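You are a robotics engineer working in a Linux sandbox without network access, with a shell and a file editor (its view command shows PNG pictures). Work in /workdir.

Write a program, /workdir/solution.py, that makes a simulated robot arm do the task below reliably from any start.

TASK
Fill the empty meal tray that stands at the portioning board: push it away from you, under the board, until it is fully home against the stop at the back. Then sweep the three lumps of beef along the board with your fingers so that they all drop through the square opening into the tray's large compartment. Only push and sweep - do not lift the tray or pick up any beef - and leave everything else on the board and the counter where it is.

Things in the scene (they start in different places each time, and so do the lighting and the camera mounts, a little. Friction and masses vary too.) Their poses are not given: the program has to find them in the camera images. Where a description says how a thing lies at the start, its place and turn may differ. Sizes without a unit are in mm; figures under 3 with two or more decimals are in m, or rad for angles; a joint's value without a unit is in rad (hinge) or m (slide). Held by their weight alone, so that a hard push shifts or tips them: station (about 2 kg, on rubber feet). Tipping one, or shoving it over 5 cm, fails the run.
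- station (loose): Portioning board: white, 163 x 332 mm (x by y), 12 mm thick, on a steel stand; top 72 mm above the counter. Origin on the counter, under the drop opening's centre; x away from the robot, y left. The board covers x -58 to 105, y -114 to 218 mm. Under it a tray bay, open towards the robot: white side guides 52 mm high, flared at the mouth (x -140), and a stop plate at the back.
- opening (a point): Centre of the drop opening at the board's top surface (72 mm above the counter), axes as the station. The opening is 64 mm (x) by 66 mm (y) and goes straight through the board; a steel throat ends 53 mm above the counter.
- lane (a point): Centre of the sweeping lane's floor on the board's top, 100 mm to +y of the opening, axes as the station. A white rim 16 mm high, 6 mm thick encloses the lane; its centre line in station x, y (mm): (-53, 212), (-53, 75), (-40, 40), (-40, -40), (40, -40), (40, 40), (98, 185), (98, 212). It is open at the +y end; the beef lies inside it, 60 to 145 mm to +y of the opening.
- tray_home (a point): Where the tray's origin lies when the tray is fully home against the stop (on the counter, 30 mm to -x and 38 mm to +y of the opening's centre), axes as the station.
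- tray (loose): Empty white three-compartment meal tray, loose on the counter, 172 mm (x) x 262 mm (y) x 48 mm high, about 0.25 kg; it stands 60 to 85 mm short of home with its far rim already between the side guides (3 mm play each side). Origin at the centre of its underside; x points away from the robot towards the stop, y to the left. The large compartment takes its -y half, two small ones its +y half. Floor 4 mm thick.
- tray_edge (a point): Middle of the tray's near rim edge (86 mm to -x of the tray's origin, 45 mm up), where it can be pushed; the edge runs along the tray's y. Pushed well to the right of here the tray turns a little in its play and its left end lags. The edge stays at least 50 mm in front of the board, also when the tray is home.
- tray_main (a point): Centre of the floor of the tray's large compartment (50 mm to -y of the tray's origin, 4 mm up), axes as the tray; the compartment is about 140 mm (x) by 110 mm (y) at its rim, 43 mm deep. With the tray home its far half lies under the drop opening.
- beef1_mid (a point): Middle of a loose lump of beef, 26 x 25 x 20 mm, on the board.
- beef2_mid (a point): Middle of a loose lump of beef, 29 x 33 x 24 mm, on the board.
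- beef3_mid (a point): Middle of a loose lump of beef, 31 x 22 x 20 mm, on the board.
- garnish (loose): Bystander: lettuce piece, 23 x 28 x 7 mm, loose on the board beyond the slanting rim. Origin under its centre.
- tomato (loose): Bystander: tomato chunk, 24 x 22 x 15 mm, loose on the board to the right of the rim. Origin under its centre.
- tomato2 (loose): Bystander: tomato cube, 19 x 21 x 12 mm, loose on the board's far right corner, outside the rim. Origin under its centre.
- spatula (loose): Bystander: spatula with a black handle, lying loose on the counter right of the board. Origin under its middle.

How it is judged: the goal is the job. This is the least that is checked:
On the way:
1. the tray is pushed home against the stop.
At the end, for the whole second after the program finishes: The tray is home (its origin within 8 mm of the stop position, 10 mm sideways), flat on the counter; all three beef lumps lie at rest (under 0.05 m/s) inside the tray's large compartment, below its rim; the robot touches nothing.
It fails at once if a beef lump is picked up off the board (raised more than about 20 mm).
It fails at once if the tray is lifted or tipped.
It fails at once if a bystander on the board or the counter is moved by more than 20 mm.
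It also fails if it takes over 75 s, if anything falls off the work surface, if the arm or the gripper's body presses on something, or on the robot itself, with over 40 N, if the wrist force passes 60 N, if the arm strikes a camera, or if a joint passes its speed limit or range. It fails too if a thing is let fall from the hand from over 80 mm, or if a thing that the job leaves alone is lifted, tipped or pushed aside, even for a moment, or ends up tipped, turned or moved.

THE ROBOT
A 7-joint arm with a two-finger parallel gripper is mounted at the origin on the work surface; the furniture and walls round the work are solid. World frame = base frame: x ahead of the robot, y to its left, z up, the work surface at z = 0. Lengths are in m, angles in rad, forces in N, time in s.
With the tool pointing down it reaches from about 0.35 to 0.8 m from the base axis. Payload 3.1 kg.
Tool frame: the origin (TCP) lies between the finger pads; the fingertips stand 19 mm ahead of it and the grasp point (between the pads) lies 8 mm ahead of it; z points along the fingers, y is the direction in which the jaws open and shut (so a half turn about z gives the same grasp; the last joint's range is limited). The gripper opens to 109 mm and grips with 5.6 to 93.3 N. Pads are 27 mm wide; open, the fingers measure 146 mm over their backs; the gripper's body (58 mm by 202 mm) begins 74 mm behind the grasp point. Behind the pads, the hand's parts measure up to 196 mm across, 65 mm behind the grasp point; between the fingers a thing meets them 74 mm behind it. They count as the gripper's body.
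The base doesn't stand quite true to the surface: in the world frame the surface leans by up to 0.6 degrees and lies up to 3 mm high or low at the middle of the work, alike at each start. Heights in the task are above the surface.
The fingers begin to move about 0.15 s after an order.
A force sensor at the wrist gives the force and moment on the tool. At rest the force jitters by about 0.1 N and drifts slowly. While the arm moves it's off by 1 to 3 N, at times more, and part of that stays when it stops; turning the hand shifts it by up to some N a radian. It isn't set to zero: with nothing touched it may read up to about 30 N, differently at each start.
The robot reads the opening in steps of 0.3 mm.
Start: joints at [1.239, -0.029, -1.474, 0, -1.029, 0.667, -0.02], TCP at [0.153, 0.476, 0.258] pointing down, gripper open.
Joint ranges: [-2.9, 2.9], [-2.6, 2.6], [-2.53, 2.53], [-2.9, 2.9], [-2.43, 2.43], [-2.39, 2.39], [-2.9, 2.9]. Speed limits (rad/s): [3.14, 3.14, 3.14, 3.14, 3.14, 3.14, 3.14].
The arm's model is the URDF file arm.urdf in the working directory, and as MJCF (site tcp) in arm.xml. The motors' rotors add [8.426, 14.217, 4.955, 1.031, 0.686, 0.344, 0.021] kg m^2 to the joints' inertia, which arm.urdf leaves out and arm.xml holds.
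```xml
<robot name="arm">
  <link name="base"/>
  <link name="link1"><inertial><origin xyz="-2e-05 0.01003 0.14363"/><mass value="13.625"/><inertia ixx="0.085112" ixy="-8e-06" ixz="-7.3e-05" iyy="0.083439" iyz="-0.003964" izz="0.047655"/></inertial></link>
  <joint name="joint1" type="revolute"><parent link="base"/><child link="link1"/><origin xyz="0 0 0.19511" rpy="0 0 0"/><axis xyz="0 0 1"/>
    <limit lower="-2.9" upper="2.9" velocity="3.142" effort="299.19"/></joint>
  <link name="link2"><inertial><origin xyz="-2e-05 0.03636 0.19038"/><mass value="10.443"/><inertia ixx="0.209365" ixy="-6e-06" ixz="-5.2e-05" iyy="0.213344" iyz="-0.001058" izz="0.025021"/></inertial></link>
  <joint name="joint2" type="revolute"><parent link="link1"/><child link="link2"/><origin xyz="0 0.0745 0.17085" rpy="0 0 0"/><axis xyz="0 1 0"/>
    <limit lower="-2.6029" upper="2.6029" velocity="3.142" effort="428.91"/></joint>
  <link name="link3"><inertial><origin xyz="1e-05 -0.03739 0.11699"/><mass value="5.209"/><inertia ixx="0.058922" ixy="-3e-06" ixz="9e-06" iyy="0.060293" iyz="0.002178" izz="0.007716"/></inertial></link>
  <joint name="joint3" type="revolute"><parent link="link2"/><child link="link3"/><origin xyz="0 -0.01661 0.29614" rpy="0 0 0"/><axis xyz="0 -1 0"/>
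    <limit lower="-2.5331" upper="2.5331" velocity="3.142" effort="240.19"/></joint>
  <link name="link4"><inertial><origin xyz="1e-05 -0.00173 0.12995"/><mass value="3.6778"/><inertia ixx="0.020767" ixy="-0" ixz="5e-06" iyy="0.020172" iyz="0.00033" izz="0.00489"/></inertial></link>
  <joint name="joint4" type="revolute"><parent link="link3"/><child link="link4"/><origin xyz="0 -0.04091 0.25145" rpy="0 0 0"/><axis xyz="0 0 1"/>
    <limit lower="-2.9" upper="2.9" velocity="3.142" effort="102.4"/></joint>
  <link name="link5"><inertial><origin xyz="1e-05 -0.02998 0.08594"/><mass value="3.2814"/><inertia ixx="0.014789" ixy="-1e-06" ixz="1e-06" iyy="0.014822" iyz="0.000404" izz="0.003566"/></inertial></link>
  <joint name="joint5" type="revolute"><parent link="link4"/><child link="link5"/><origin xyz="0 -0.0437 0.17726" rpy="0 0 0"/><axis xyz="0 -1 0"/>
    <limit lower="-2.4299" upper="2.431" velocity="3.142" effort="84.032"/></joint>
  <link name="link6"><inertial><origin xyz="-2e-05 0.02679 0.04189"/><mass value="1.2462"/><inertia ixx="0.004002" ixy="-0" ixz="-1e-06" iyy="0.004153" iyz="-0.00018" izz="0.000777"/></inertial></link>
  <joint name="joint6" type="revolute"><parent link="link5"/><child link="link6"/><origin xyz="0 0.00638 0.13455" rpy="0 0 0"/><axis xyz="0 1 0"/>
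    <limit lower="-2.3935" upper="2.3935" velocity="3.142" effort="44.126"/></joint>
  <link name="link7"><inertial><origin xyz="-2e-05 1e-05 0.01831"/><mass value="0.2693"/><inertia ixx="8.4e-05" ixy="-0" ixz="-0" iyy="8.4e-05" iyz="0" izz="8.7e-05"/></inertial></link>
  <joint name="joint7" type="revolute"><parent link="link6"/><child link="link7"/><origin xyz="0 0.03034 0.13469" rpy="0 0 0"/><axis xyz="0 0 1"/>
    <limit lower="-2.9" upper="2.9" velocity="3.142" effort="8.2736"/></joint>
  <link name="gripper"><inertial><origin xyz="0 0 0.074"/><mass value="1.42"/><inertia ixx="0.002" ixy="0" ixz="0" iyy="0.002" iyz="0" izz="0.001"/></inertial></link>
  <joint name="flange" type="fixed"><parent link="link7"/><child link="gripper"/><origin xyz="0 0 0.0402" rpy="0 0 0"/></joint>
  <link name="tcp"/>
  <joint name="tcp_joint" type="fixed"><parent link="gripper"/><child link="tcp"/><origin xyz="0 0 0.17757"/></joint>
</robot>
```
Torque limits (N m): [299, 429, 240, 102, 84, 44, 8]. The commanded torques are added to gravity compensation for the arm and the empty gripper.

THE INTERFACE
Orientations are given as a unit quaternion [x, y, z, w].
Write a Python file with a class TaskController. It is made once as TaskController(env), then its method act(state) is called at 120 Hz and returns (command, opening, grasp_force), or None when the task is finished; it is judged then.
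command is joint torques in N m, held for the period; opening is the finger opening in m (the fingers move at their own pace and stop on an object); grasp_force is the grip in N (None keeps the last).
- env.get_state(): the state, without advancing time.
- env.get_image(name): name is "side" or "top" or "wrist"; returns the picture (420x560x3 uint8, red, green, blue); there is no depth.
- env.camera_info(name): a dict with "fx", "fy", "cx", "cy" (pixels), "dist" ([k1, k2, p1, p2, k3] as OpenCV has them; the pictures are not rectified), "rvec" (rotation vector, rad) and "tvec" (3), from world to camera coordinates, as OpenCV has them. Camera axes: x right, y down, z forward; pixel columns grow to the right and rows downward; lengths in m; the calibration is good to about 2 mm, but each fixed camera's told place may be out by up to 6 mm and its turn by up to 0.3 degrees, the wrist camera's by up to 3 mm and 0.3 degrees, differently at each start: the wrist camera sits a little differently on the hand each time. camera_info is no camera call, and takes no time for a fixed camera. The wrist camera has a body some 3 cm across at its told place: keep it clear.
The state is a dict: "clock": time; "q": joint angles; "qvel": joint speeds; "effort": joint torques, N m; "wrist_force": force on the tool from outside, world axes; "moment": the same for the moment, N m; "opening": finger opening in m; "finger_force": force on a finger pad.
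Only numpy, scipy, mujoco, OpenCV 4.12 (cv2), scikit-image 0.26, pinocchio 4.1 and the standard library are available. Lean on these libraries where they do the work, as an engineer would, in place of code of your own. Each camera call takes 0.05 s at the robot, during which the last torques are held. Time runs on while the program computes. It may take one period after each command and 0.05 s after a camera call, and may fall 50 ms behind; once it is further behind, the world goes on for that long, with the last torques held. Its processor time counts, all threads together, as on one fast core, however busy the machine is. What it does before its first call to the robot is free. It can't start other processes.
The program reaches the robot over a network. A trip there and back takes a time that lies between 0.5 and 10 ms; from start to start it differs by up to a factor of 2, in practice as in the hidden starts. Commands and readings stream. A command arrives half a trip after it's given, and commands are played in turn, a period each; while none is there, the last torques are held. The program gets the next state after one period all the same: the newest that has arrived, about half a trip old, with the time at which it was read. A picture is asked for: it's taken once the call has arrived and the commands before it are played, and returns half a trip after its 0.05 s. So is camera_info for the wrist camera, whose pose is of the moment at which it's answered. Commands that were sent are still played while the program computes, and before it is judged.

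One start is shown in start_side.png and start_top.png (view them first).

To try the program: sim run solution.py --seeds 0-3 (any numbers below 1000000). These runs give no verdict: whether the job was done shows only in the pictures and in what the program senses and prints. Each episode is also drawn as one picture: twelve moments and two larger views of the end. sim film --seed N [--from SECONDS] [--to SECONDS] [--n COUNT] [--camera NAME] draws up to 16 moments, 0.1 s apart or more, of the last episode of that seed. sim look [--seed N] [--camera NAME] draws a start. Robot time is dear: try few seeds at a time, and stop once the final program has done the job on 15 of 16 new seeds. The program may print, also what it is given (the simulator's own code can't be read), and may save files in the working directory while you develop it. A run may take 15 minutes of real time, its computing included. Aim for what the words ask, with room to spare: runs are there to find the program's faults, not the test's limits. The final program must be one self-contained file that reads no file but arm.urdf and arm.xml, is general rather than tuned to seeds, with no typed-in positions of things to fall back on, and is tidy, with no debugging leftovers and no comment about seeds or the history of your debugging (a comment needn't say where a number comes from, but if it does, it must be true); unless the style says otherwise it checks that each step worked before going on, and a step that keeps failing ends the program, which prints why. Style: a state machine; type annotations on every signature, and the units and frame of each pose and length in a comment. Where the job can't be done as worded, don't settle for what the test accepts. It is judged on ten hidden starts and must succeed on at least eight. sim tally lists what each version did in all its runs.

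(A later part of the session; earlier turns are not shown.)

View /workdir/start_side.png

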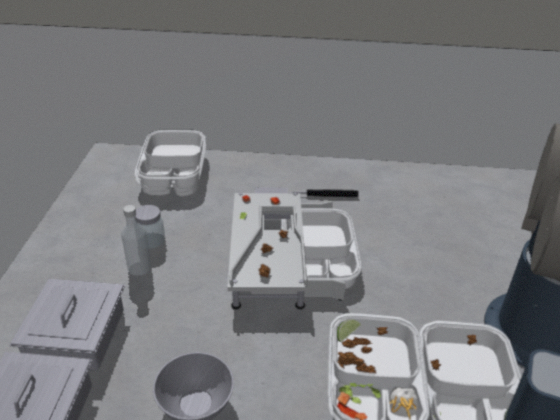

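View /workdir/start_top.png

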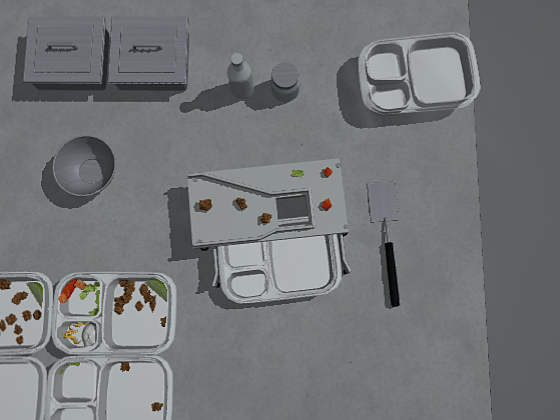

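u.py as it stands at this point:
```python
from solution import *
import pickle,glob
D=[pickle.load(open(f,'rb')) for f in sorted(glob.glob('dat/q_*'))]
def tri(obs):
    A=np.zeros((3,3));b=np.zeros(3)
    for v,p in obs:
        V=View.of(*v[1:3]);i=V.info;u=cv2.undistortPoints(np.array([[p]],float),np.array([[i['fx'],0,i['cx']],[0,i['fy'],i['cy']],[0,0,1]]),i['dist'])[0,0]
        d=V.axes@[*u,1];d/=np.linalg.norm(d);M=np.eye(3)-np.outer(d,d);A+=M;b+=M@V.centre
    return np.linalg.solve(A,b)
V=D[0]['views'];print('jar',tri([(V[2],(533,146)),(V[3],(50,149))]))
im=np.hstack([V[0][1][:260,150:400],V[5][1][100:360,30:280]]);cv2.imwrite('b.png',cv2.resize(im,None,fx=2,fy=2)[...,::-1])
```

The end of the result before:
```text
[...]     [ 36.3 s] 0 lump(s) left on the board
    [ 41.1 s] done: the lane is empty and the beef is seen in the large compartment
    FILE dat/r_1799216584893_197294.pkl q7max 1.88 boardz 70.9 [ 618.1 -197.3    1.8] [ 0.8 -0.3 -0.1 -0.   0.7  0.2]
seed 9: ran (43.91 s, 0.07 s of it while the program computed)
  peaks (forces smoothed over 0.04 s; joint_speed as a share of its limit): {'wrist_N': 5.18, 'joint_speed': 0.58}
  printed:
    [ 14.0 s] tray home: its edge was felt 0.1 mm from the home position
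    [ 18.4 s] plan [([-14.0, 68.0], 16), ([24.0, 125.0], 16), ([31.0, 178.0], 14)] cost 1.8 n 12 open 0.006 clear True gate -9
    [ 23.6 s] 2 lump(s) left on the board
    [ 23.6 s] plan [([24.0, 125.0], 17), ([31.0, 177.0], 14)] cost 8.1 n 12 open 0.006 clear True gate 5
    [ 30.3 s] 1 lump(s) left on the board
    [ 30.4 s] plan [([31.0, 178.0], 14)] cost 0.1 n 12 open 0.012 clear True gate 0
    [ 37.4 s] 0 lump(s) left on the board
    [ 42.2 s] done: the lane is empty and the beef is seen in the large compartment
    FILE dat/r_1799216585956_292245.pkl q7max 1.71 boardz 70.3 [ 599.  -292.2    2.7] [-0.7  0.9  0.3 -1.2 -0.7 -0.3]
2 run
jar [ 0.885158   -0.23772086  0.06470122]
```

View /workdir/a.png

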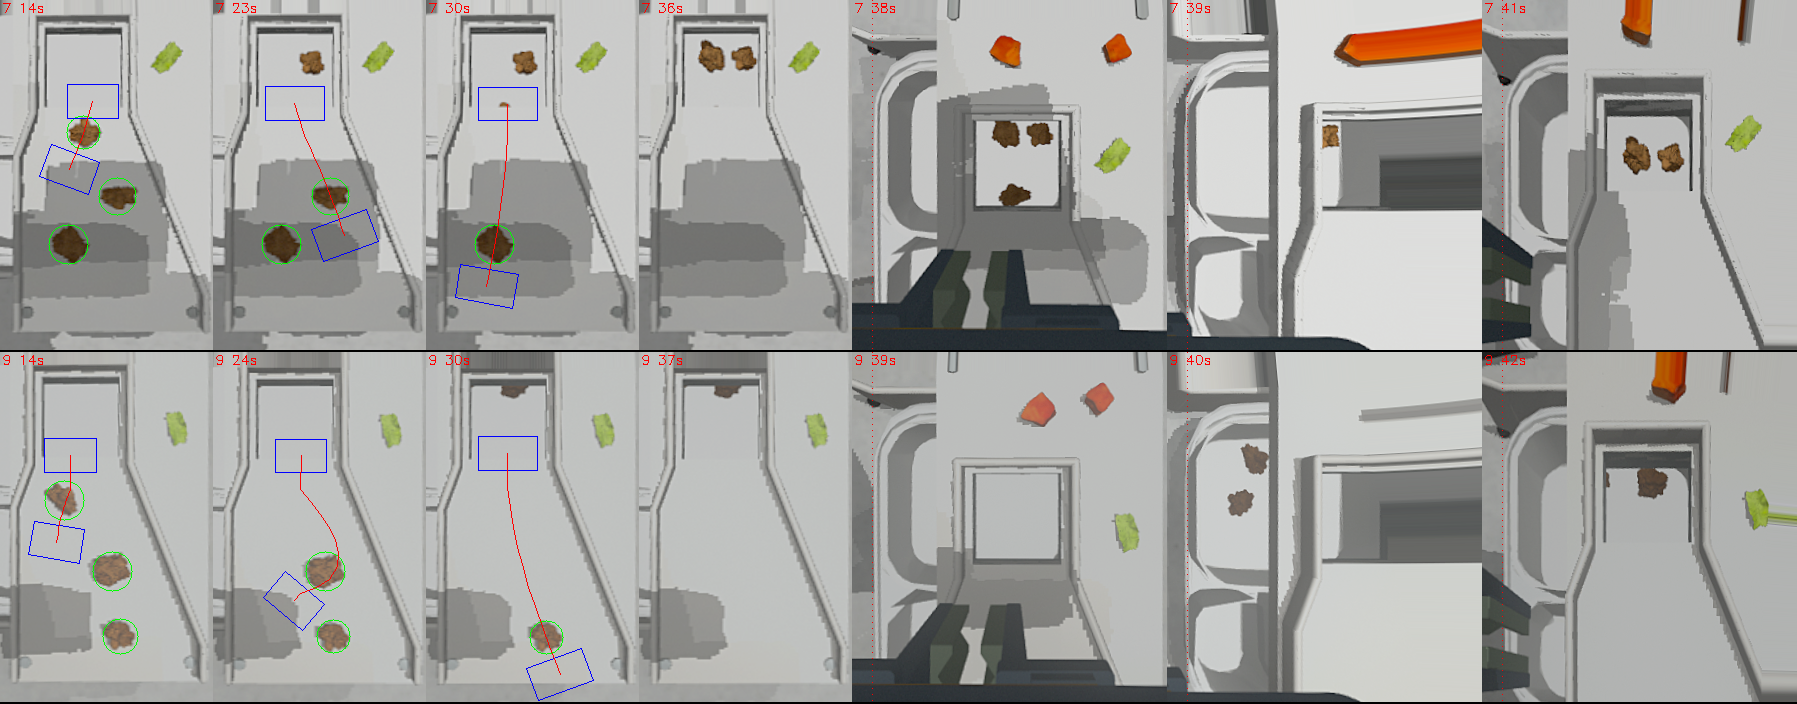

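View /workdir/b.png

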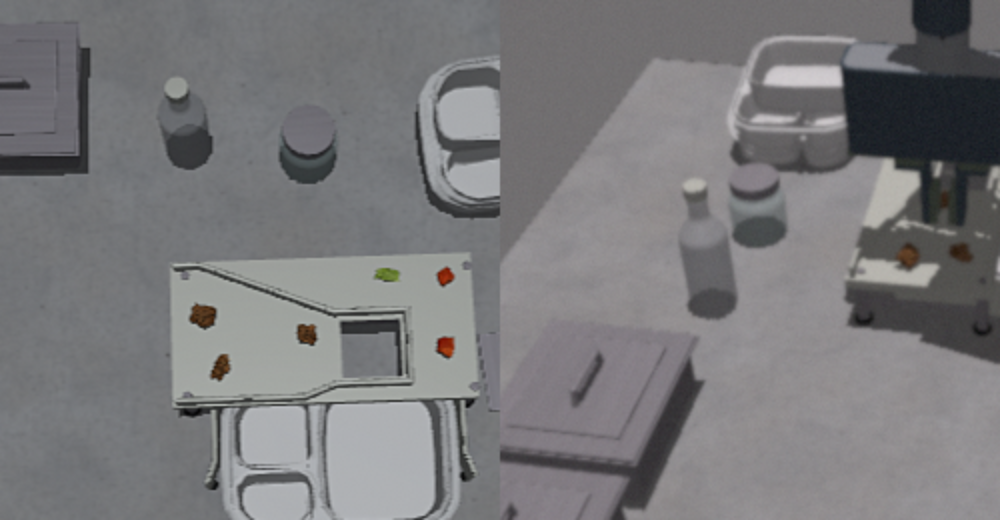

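```bash
cd /workdir; echo "print('bottle',tri([(V[0],(238,44)),(V[5],(127,193))]))" >> u.py; python u.py; awk 'length>110' solution.py; sed -n '1,90p;/^class State/,$p' solution.py
```

```text
jar [ 0.885158   -0.23772086  0.06470122]
bottle [ 0.88000952 -0.10100914  0.170755  ]
"""Push the meal tray home under the portioning board, then sweep the beef into it.

Units are m, rad, s and N throughout. Frames:
  world    the robot's base: x ahead, y left, z up.
  station  origin on the counter under the opening's centre; x towards the stop, y left, z up.
  camera   as OpenCV has it.
The hand always points down. A "hand pose" is (x, y, z, yaw) of the point between the fingertips;
at yaw 0 the jaws open along y and the wrist camera is on the +x side.

Whatever takes time is a generator that yields once per control period, so that the arm stays
under control while pictures are worked on.
"""
from __future__ import annotations

import itertools
from collections import deque
from collections.abc import Callable, Generator, Sequence
from dataclasses import dataclass, replace
from enum import Enum, auto
from operator import attrgetter
from typing import Any, TypeVar

import cv2
import mujoco
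import numpy as np
from scipy.cluster.vq import kmeans2
from scipy.interpolate import CubicHermiteSpline
from scipy.ndimage import convolve1d, gaussian_filter1d
from scipy.optimize import least_squares
from scipy.spatial.transform import Rotation

cv2.setNumThreads(1)

T = TypeVar("T")
Array = np.ndarray
Steps = Generator[None, None, T]

# Robot.
PERIOD = 1 / 120         # s
TIP_AHEAD = 0.019        # m, fingertips ahead of the TCP along tool z
PAD_WIDTH = 0.027        # m, along tool x
FINGER_THICKNESS = 0.0175  # m, along tool y, near the tip
FULLY_OPEN = 0.109       # m
GRIP_FORCE = 20.0        # N
MIN_RAMP = 0.45          # s, quicker starts and stops set the arm swinging

# Shape of the station and the tray: m, station frame.
BOARD_X = (-0.058, 0.105)
BOARD_Y = (-0.114, 0.218)
BOARD_Z = 0.072
OPENING_HALF = (0.032, 0.033)
THROAT_Z = 0.053
RIM_LINE = np.array([(-53, 212), (-53, 75), (-40, 40), (-40, -40),
                     (40, -40), (40, 40), (98, 185), (98, 212)]) / 1000
RIM_THICKNESS = 0.006
TRAY_EDGE_HOME = (-0.116, 0.038, 0.045)  # middle of the near rim edge when the tray is home
TRAY_MAX_SHORT = 0.085   # the furthest from home that the tray starts
COMPARTMENT_X = (-0.100, 0.040)  # the large compartment when the tray is home
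COMPARTMENT_Y = (-0.067, 0.043)
TRAY_FLOOR_Z = 0.004
LUMP_HALF_HEIGHT = 0.011
LUMP_COUNT = 3
LUMP_AREA = 435e-6       # m^2, a typical lump seen from above
LUMP_FRINGE = 0.002      # m, a lump's ragged edge that the colour mask misses

# Hand poses and fingertip heights: m and rad, station frame.
SWEEP_YAW = -np.pi / 2   # jaws across the lane, camera towards the opening
BOARD_VIEW = (-0.075, 0.035, 0.240, 0.0)
LANE_VIEW = (-0.010, 0.176, 0.285, SWEEP_YAW)
TRAY_VIEWS = ((-0.020, 0.055, 0.125, SWEEP_YAW),  # through the opening, towards +y
              (-0.210, 0.066, 0.115, SWEEP_YAW),  # under the board's near edge
              (-0.078, 0.115, 0.125, 0.0))        # through the opening, towards -y
HOVER_Z = BOARD_Z + 0.040
TRAY_PUSH_Z = 0.028
PUSH_END_X = TRAY_EDGE_HOME[0] - PAD_WIDTH / 2
SWEEP_GAP = 0.004        # m, between the fingertips and the board

# How far a pose may be out before a fit: shift (3 x m) and turn (3 x rad) in its own axes.
ROUGH_POSE = np.array([0.010, 0.010, 0.004, 0.005, 0.005, 0.030])
SLID_POSE = np.array([0.003, 0.003, 0.0, 0.0, 0.0, 0.010])
MOUNT_ERROR = np.array([0.002, 0.002, 0.002, 0.003, 0.003, 0.003])
FIXED = np.zeros(6)

TRAY_PUSH_OPENING = 0.050  # m, two points of contact keep the tray square
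HOME_TOLERANCE = 0.004   # m
MAX_TRIES = 3
LAST_STROKE_TIME = 65.0  # s, no stroke is begun later than this
LAST_LOOK_TIME = 71.0    # s, no move to a viewpoint is begun later than this


class State(Enum):
    FIND_STATION = auto()
    MEASURE_STATION = auto()
    PUSH_TRAY = auto()
    CALIBRATE = auto()
    CHECK_HOME = auto()
    TOUCH_BOARD = auto()
    SWEEP = auto()
    RECHECK_STATION = auto()
    INSPECT_LANE = auto()
    INSPECT_TRAY = auto()
    DONE = auto()


class TaskController:
    """Each state's handler does its step, checks it, and returns the next state."""

    def __init__(self, env: Any) -> None:
        self.env = env
        self.lane = Lane()
        self.planner = Planner(self.lane)
        model = mujoco.MjModel.from_xml_path("arm.xml")
        self.reading: dict[str, Any] = env.get_state()
        self.arm = Arm(model, self.reading["q"])
        self.opening = FULLY_OPEN  # m
        self.forces: deque[Array] = deque(maxlen=3)  # N, world frame
        self.mount = np.zeros(6)  # correction of the wrist camera's pose, as View.moved takes it
        self.setbacks: dict[str, int] = {}
        self.station: Station
        self.lumps: list[Lump] = []
        self.tray_stop: Array  # m, world frame: the fingertips when the tray would go no further
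        self.board_z: float  # m, station frame: fingertip height at which the board is felt
        self.steps = self._run()

    def act(self, state: dict[str, Any]) -> tuple[Array, float, float] | None:
        """Advance the state machine by one period."""
        self.reading = state
        self.forces.append(np.asarray(state["wrist_force"]))
        try:
            next(self.steps)
        except StopIteration:
            return None
        return self.arm.torques(state["q"], state["qvel"]), self.opening, GRIP_FORCE

    def _run(self) -> Steps[None]:
        handlers: dict[State, Callable[[], Steps[State]]] = {
            State.FIND_STATION: self._find_station,
            State.MEASURE_STATION: self._measure_station,
            State.PUSH_TRAY: self._push_tray,
            State.CALIBRATE: self._calibrate,
            State.CHECK_HOME: self._check_home,
            State.TOUCH_BOARD: self._touch_board,
            State.SWEEP: self._sweep,
            State.RECHECK_STATION: self._recheck_station,
            State.INSPECT_LANE: self._inspect_lane,
            State.INSPECT_TRAY: self._inspect_tray,
        }
        state = State.FIND_STATION
        try:
            while state is not State.DONE:
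                state = yield from handlers[state]()
        except StepFailed as failure:
            self._say(f"giving up in {state.name}: {failure}")
        yield from self._wait(0.3)

    # States.

    def _find_station(self) -> Steps[State]:
        """Find the station roughly in the top camera's picture."""
        station = yield from search_station(View.of(self.env.get_image("top"), self.env.camera_info("top")))
        if station is None:
            self._setback("the board is not to be seen from the top camera")
            return State.FIND_STATION
        self.station = station
        return State.MEASURE_STATION

    def _measure_station(self) -> Steps[State]:
        """Measure the station from close by."""
        self.opening = FULLY_OPEN
        view = yield from self._look_from(BOARD_VIEW)
        fit = yield from fit_station([view], self.station, ROUGH_POSE, FIXED)
        if fit is None:
            self._setback("the board's edges are not where the top camera saw them")
            return State.MEASURE_STATION
        self.station = fit[0]
        return State.PUSH_TRAY

    def _push_tray(self) -> Steps[State]:
        """Push the tray's near edge along the bay until it resists."""
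        y = TRAY_EDGE_HOME[1]
        start_x = PUSH_END_X - TRAY_MAX_SHORT - 0.015  # fingertips: m, station frame
        self.opening = TRAY_PUSH_OPENING
        yield from self._travel((start_x, y, BOARD_Z, 0))
        yield from self._await_fingers()
        contact = yield from self._feel([(start_x, y, TRAY_PUSH_Z, 0)], speed=0.07, limit=6.0)
        if contact is None:
            contact = yield from self._feel([(PUSH_END_X - 0.008, y, TRAY_PUSH_Z, 0)], speed=0.07, limit=8.0)
        if contact is None:
            contact = yield from self._feel([(PUSH_END_X + 0.010, y, TRAY_PUSH_Z, 0)], speed=0.01, limit=4.5)
        x = self._hand_pose()[0]
        yield from self._travel((x, y, HOVER_Z, 0))
        if contact is None:
            self._setback("the stop was not felt")
            return State.MEASURE_STATION
        self.tray_stop = contact
        return State.CALIBRATE

    def _calibrate(self) -> Steps[State]:
        """Tell the camera's mounting error from the station's pose, by views a quarter turn apart."""
        self.opening = FULLY_OPEN
        board_view = yield from self._look_from(BOARD_VIEW)
        lane_view = yield from self._look_from(LANE_VIEW)
        fit = yield from fit_station([board_view, lane_view], self.station, ROUGH_POSE, MOUNT_ERROR)
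        if fit is None:
            self._setback("the two views of the board don't agree")
            return State.CALIBRATE
        station, mount = fit
        self.lumps = find_lumps(lane_view.moved(mount), station, self.lane)
        if len(self.lumps) < LUMP_COUNT:
            self._setback("not all the lumps are to be seen in the lane")
            return State.CALIBRATE
        self.station, self.mount = station, mount
        return State.CHECK_HOME

    def _check_home(self) -> Steps[State]:
        """Check that what stopped the tray was the stop."""
        yield
        short = PUSH_END_X - self.station.from_world(self.tray_stop)[0]  # m
        if abs(short) > HOME_TOLERANCE:
            self._setback("the tray did not come to rest at the stop")
            return State.MEASURE_STATION
        self._say(f"tray home: its edge was felt {1000 * abs(short):.1f} mm from the home position")
        return State.TOUCH_BOARD

    def _touch_board(self) -> Steps[State]:
        """Feel the board's height, so as to sweep just above it."""
        x, y = self.planner.free_spot(self.lumps)
        self.opening = 0.0
        yield from self._travel((x, y, HOVER_Z, SWEEP_YAW))
        yield from self._await_fingers()
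        contact = yield from self._feel([(x, y, BOARD_Z + 0.007, SWEEP_YAW)], speed=0.07, limit=6.0)
        if contact is None:
            contact = yield from self._feel([(x, y, BOARD_Z - 0.008, SWEEP_YAW)], speed=0.008, limit=2.5)
        yield from self._travel((x, y, HOVER_Z, SWEEP_YAW))
        if contact is None or abs(self.station.from_world(contact)[2] - BOARD_Z) > 0.006:
            self._setback("the board was not felt at the height at which it was seen")
            return State.TOUCH_BOARD
        self.board_z = float(self.station.from_world(contact)[2])
        return State.SWEEP

    def _sweep(self) -> Steps[State]:
        """Plan and make one stroke, stopping if anything resists."""
        stroke = yield from self.planner.plan(self.lumps)
        if self.reading["clock"] > LAST_STROKE_TIME:
            raise StepFailed(f"out of time with {len(self.lumps)} lump(s) on the board")
        if stroke is None:
            self._setback("there is no room for the fingers behind any lump")
            return State.INSPECT_LANE
        poses = [(x, y, self.board_z + SWEEP_GAP, SWEEP_YAW + heading) for x, y, heading in stroke.path]
        x, y, _, yaw = poses[0]
        self.opening = stroke.opening
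        yield from self._travel((x, y, HOVER_Z, yaw))
        yield from self._await_fingers()
        contact = yield from self._feel(poses[:1], speed=0.07, limit=5.0)
        if contact is None:
            contact = yield from self._feel(poses[1:], speed=0.08 if stroke.clear else 0.04, limit=5.0)
            x, y, _, yaw = self._hand_pose()
            x, y = (x, y) - 0.006 * forward(yaw - SWEEP_YAW)  # rise backwards: no lump is dragged up
        yield from self._travel((x, y, HOVER_Z, yaw))
        if contact is not None:
            self._setback("a stroke was blocked")
            return State.RECHECK_STATION
        return State.INSPECT_LANE

    def _recheck_station(self) -> Steps[State]:
        """Measure the station again, in case a blocked stroke has made it slide."""
        view = yield from self._look_from(BOARD_VIEW)
        fit = yield from fit_station([view], self.station, SLID_POSE, FIXED)
        if fit is None:
            self._setback("the board's edges were lost")
            return State.RECHECK_STATION
        self.station = fit[0]
        return State.INSPECT_LANE

    def _inspect_lane(self) -> Steps[State]:
        """See what is left on the board."""
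        view = yield from self._look_from(LANE_VIEW)
        self.lumps = find_lumps(view, self.station, self.lane)
        self._say(f"{len(self.lumps)} lump(s) left on the board")
        return State.SWEEP if self.lumps else State.INSPECT_TRAY

    def _inspect_tray(self) -> Steps[State]:
        """Count the lumps in the large compartment. This leaves the hand clear of everything."""
        views = []
        for pose in TRAY_VIEWS:
            views.append((yield from self._look_from(pose)))
        if count_in_tray(views, self.station) < LUMP_COUNT:
            self._setback("not all the lumps can be made out in the large compartment")
            return State.INSPECT_LANE
        self._say("done: the lane is empty and the beef is seen in the large compartment")
        return State.DONE

    # Building blocks of the states.

    def _say(self, message: str) -> None:
        print(f"[{self.reading['clock']:5.1f} s] {message}")

    def _setback(self, reason: str) -> None:
        """Note that a step did not work; the same setback too often ends the program."""
        self.setbacks[reason] = self.setbacks.get(reason, 0) + 1
        if self.setbacks[reason] >= MAX_TRIES:
            raise StepFailed(f"{reason} ({MAX_TRIES} times)")
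        self._say(f"{reason}; trying again")

    def _wait(self, seconds: float) -> Steps[None]:
        yield from itertools.repeat(None, round(seconds / PERIOD))

    def _await_fingers(self) -> Steps[None]:
        """Wait until the fingers have the opening that was ordered."""
        deadline = self.reading["clock"] + 2.0
        while abs(self.reading["opening"] - self.opening) > 0.0015:
            if self.reading["clock"] > deadline:
                raise StepFailed("the fingers don't reach the opening that was ordered")
            yield

    def _hand_pose(self) -> Array:
        """The hand pose now ordered: m and rad, station frame."""
        return np.append(self.station.from_world(self.arm.target[:3]), self.arm.target[3] - self.station.yaw)

    def _route(self, poses: Sequence[Sequence[float]]) -> Array:
        """The present target and then the hand poses (station frame), all in the world frame."""
        local = np.array(poses, float)
        world = np.column_stack([self.station.to_world(local[:, :3]), local[:, 3] + self.station.yaw])
        return np.vstack([self.arm.target, world])

    def _travel(self, pose: Sequence[float]) -> Steps[None]:
        """Move in a straight line through free space to a hand pose (m and rad, station frame)."""
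        route = self._route([pose])
        extent = np.linalg.norm((route[1] - route[0]) * (1, 1, 1, 0.2))  # m, a turn counted in
        for target in trajectory(route, 0.35, min(MIN_RAMP + extent, 0.7)):
            self.arm.target = target
            yield

    def _feel(self, poses: Sequence[Sequence[float]], speed: float, limit: float) -> Steps[Array | None]:
        """Move through hand poses (m and rad, station frame) at a speed (m/s).

        If the wrist force changes by more than limit (N), back off the way the hand came and
        return where the fingertips met the resistance (m, world frame).
        """
        back_off = 0.012  # m
        before = np.mean(self.forces, axis=0)
        targets = trajectory(self._route(poses), speed, MIN_RAMP)
        for index, target in enumerate(targets):
            self.arm.target = target
            yield
            if np.linalg.norm(np.mean(self.forces, axis=0) - before) > limit:
                contact = self.arm.tips
                near = np.linalg.norm(targets[:index + 1, :3] - target[:3], axis=1) < back_off
                for retreat in trajectory(np.array([target, targets[np.argmax(near)]]), 0.1, 0.3):
                    self.arm.target = retreat
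                    yield
                return contact
        return None

    def _look_from(self, pose: Sequence[float]) -> Steps[View]:
        """Take a wrist picture with the hand at rest at a pose (m and rad, station frame)."""
        if self.reading["clock"] > LAST_LOOK_TIME:
            raise StepFailed("no time is left for another look")
        yield from self._travel(pose)
        yield from self._wait(0.15)
        view = View.of(self.env.get_image("wrist"), self.env.camera_info("wrist"))
        yield
        return view.moved(self.mount)
```

```bash
cd /workdir; cp edh.py e2.py; cat >> e2.py <<'E'
rep("self.station, self.mount = station, mount","self.station, self.mount = station, self.mount + mount")
rep("""        if contact is None:
            contact = yield from self._feel([(x, y, BOARD_Z - 0.008""","""        if contact is None:
            yield from self._wait(0.15)  # the force reading settles
            contact = yield from self._feel([(x, y, BOARD_Z - 0.008""")
rep("# Shape of the station and the tray: m","# Shapes of the station, the tray and the beef: m")
rep("LUMP_FRINGE = 0.002      # m, a lump's ragged edge that the colour mask misses","LUMP_FRINGE = 0.002      # m, allowance for a lump's ragged edge")
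open('solution.py','w').write(s)
E
python e2.py; md5sum solution.py; sim run solution.py --seeds 100-103 | tee f1.txt; sim film --seed 100 --camera wrist --from 36 --n 16
```

```text
5254b38c45779b4b8a258445092502c7  solution.py
seed 100: ran (52.03 s)
  peaks (forces smoothed over 0.04 s; joint_speed as a share of its limit): {'wrist_N': 5.64, 'joint_speed': 0.57}
  printed:
    [ 14.1 s] tray home: its edge was felt 0.4 mm from the home position
    [ 24.3 s] 2 lump(s) left on the board
    [ 32.6 s] 2 lump(s) left on the board
    [ 39.0 s] 1 lump(s) left on the board
    [ 45.6 s] 0 lump(s) left on the board
    [ 50.4 s] done: the lane is empty and the beef is seen in the large compartment
seed 101: ran (43.28 s)
  peaks (forces smoothed over 0.04 s; joint_speed as a share of its limit): {'wrist_N': 5.39, 'joint_speed': 0.57}
  printed:
    [ 14.1 s] tray home: its edge was felt 0.0 mm from the home position
    [ 24.0 s] 2 lump(s) left on the board
    [ 30.3 s] 1 lump(s) left on the board
    [ 36.9 s] 0 lump(s) left on the board
    [ 41.7 s] done: the lane is empty and the beef is seen in the large compartment
seed 102: ran (43.31 s)
  peaks (forces smoothed over 0.04 s; joint_speed as a share of its limit): {'wrist_N': 5.76, 'joint_speed': 0.57}
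  printed:
    [ 13.9 s] tray home: its edge was felt 0.1 mm from the home position
    [ 24.0 s] 2 lump(s) left on the board
    [ 30.6 s] 1 lump(s) left on the board
    [ 36.9 s] 0 lump(s) left on the board
    [ 41.7 s] done: the lane is empty and the beef is seen in the large compartment
seed 103: ran (44.04 s)
  peaks (forces smoothed over 0.04 s; joint_speed as a share of its limit): {'wrist_N': 5.67, 'joint_speed': 0.59}
  printed:
    [ 14.0 s] tray home: its edge was felt 0.3 mm from the home position
    [ 24.7 s] 2 lump(s) left on the board
    [ 31.9 s] 1 lump(s) left on the board
    [ 37.6 s] 0 lump(s) left on the board
    [ 42.4 s] done: the lane is empty and the beef is seen in the large compartment
seed 100 drawn, picture: /workdir/pics/film_30_100.png
seed 101 drawn, picture: /workdir/pics/film_30_101.png
seed 102 drawn, picture: /workdir/pics/film_30_102.png
seed 103 drawn, picture: /workdir/pics/film_30_103.png
4 run
picture: /workdir/pics/part_0_100.png
```

View /workdir/pics/film_30_100.png

```bash
cd /workdir; cp $(sim film --seed 100 --camera wrist --from 24 --to 33 --n 16 | awk '{print $2}') b.png; sim film --seed 100 --camera wrist --from 47.2 --to 50.4 --n 3; python -c "
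import cv2,glob
for f in glob.glob('pics/part*'):print(f,cv2.imread(f).shape)"
```

View /workdir/b.png

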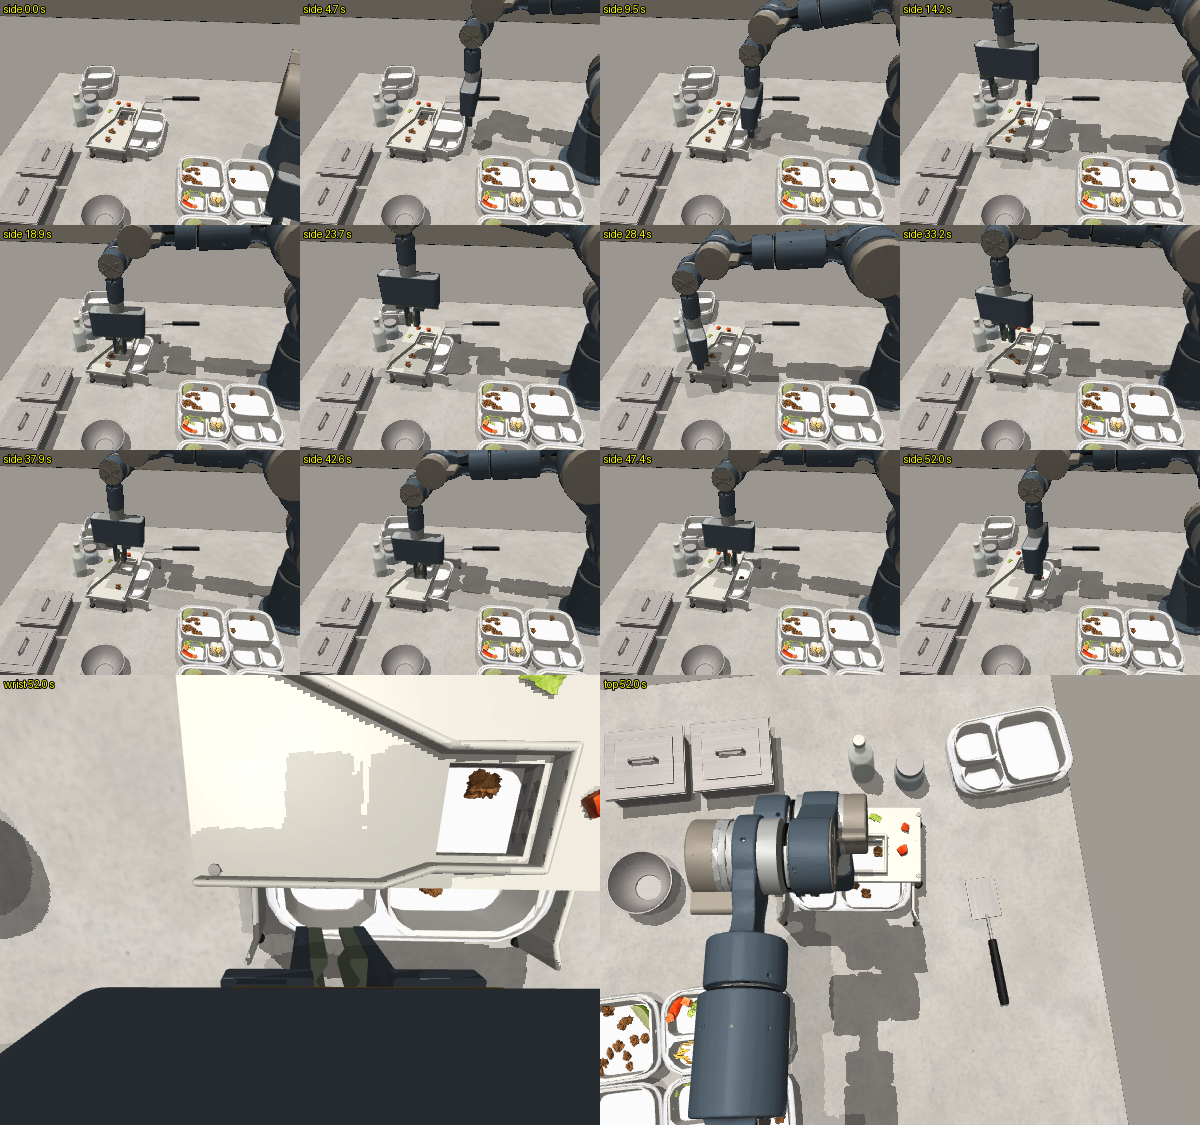

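```text
picture: /workdir/pics/part_2_100.png
pics/part_0_100.png (900, 1200, 3)
pics/part_2_100.png (900, 1200, 3)
pics/part_1_100.png (900, 1200, 3)
```

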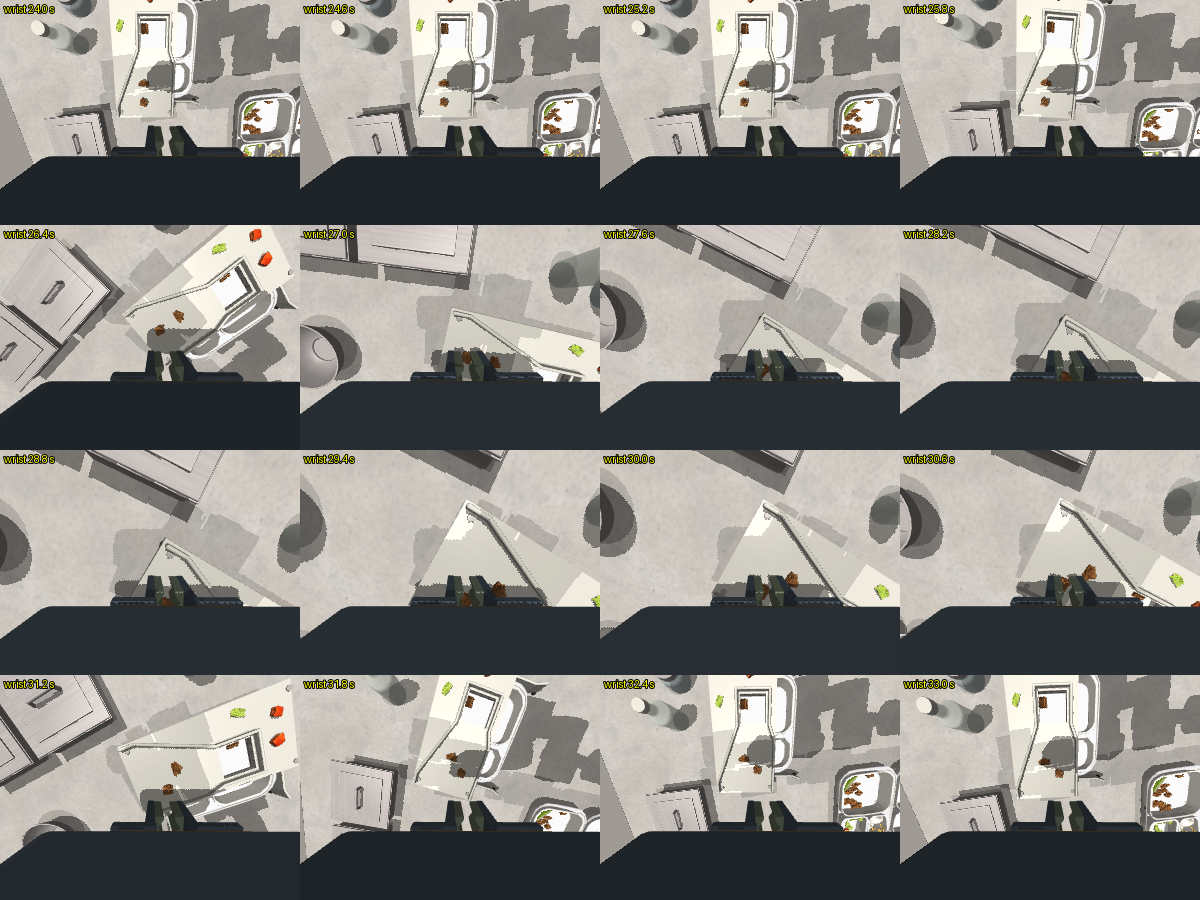

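```bash
cd /workdir; cp edh.py e2.py; cat >> e2.py <<'E'
rep("""            x, y, _, yaw = self._hand_pose()
            x, y = (x, y) - 0.006 * forward(yaw - SWEEP_YAW)  # rise backwards: no lump is dragged up
""","""        x, y, _, yaw = self._hand_pose()
        if contact is None:  # rise backwards, so that no lump is dragged up
            last_leg = stroke.path[-1, :2] - stroke.path[-2, :2]
            x, y = (x, y) - RISE_BACK * last_leg / np.linalg.norm(last_leg)
""")
rep("and the board\n\n# How","and the board\nRISE_BACK = 0.006        # m, drawn back while rising from a stroke\n\n# How")
open('solution.py','w').write(s)
E
python e2.py; md5sum solution.py
cat > sheet.py <<'E'
import re,sys,subprocess,cv2,numpy as np
rows=[]
for s,body in re.findall(r'seed (\d+): (.*?)(?=\nseed )',open(sys.argv[1]).read(),re.S):
    t=float(re.findall(r'\[ *([\d.]+) s\]',body)[-1])
    f=subprocess.check_output(f'sim film --seed {s} --camera wrist --from {t-3.3:.2f} --to {t-0.3:.2f} --n 3',shell=True,text=True).split()[-1]
    im=cv2.imread(f);m=cv2.imread(re.search(rf'\S+film_\d+_{s}.png',open(sys.argv[1]).read())[0])
    a,b=m[50:225,:300],m[500:675,900:1200]
    r=np.hstack([im[:300,150:480],im[:300,600:900],im[450:750,300:600],np.vstack([a[:150],b[:150]]),m[700:1000,760:1060]]);cv2.putText(r,s,(5,290),0,.8,(0,0,255),2);rows.append(r)
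cv2.imwrite('a.png',np.vstack(rows))
E
sim run solution.py --seeds 200-203 > f1.txt; grep -v drawn f1.txt; rm a.png; python sheet.py f1.txt
```

View /workdir/a.png

```text
e0349399933b9c40f4e00a6f0c9486ec  solution.py
seed 200: ran (42.63 s)
  peaks (forces smoothed over 0.04 s; joint_speed as a share of its limit): {'wrist_N': 5.57, 'joint_speed': 0.57}
  printed:
    [ 13.5 s] tray home: its edge was felt 0.2 mm from the home position
    [ 22.9 s] 2 lump(s) left on the board
    [ 29.8 s] 1 lump(s) left on the board
    [ 36.2 s] 0 lump(s) left on the board
    [ 41.0 s] done: the lane is empty and the beef is seen in the large compartment
seed 201: ran (44.89 s)
  peaks (forces smoothed over 0.04 s; joint_speed as a share of its limit): {'wrist_N': 5.3, 'joint_speed': 0.57}
  printed:
    [ 14.1 s] tray home: its edge was felt 0.4 mm from the home position
    [ 25.3 s] 2 lump(s) left on the board
    [ 31.4 s] 1 lump(s) left on the board
    [ 38.5 s] 0 lump(s) left on the board
    [ 43.3 s] done: the lane is empty and the beef is seen in the large compartment
seed 202: ran (44.79 s)
  peaks (forces smoothed over 0.04 s; joint_speed as a share of its limit): {'wrist_N': 5.34, 'joint_speed': 0.57}
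  printed:
    [ 14.1 s] tray home: its edge was felt 0.2 mm from the home position
    [ 23.7 s] 2 lump(s) left on the board
    [ 31.2 s] 1 lump(s) left on the board
    [ 38.4 s] 0 lump(s) left on the board
    [ 43.2 s] done: the lane is empty and the beef is seen in the large compartment
seed 203: ran (43.08 s)
  peaks (forces smoothed over 0.04 s; joint_speed as a share of its limit): {'wrist_N': 5.95, 'joint_speed': 0.57}
  printed:
    [ 13.7 s] tray home: its edge was felt 0.0 mm from the home position
    [ 22.9 s] 2 lump(s) left on the board
    [ 29.6 s] 1 lump(s) left on the board
    [ 36.7 s] 0 lump(s) left on the board
    [ 41.5 s] done: the lane is empty and the beef is seen in the large compartment
4 run
```

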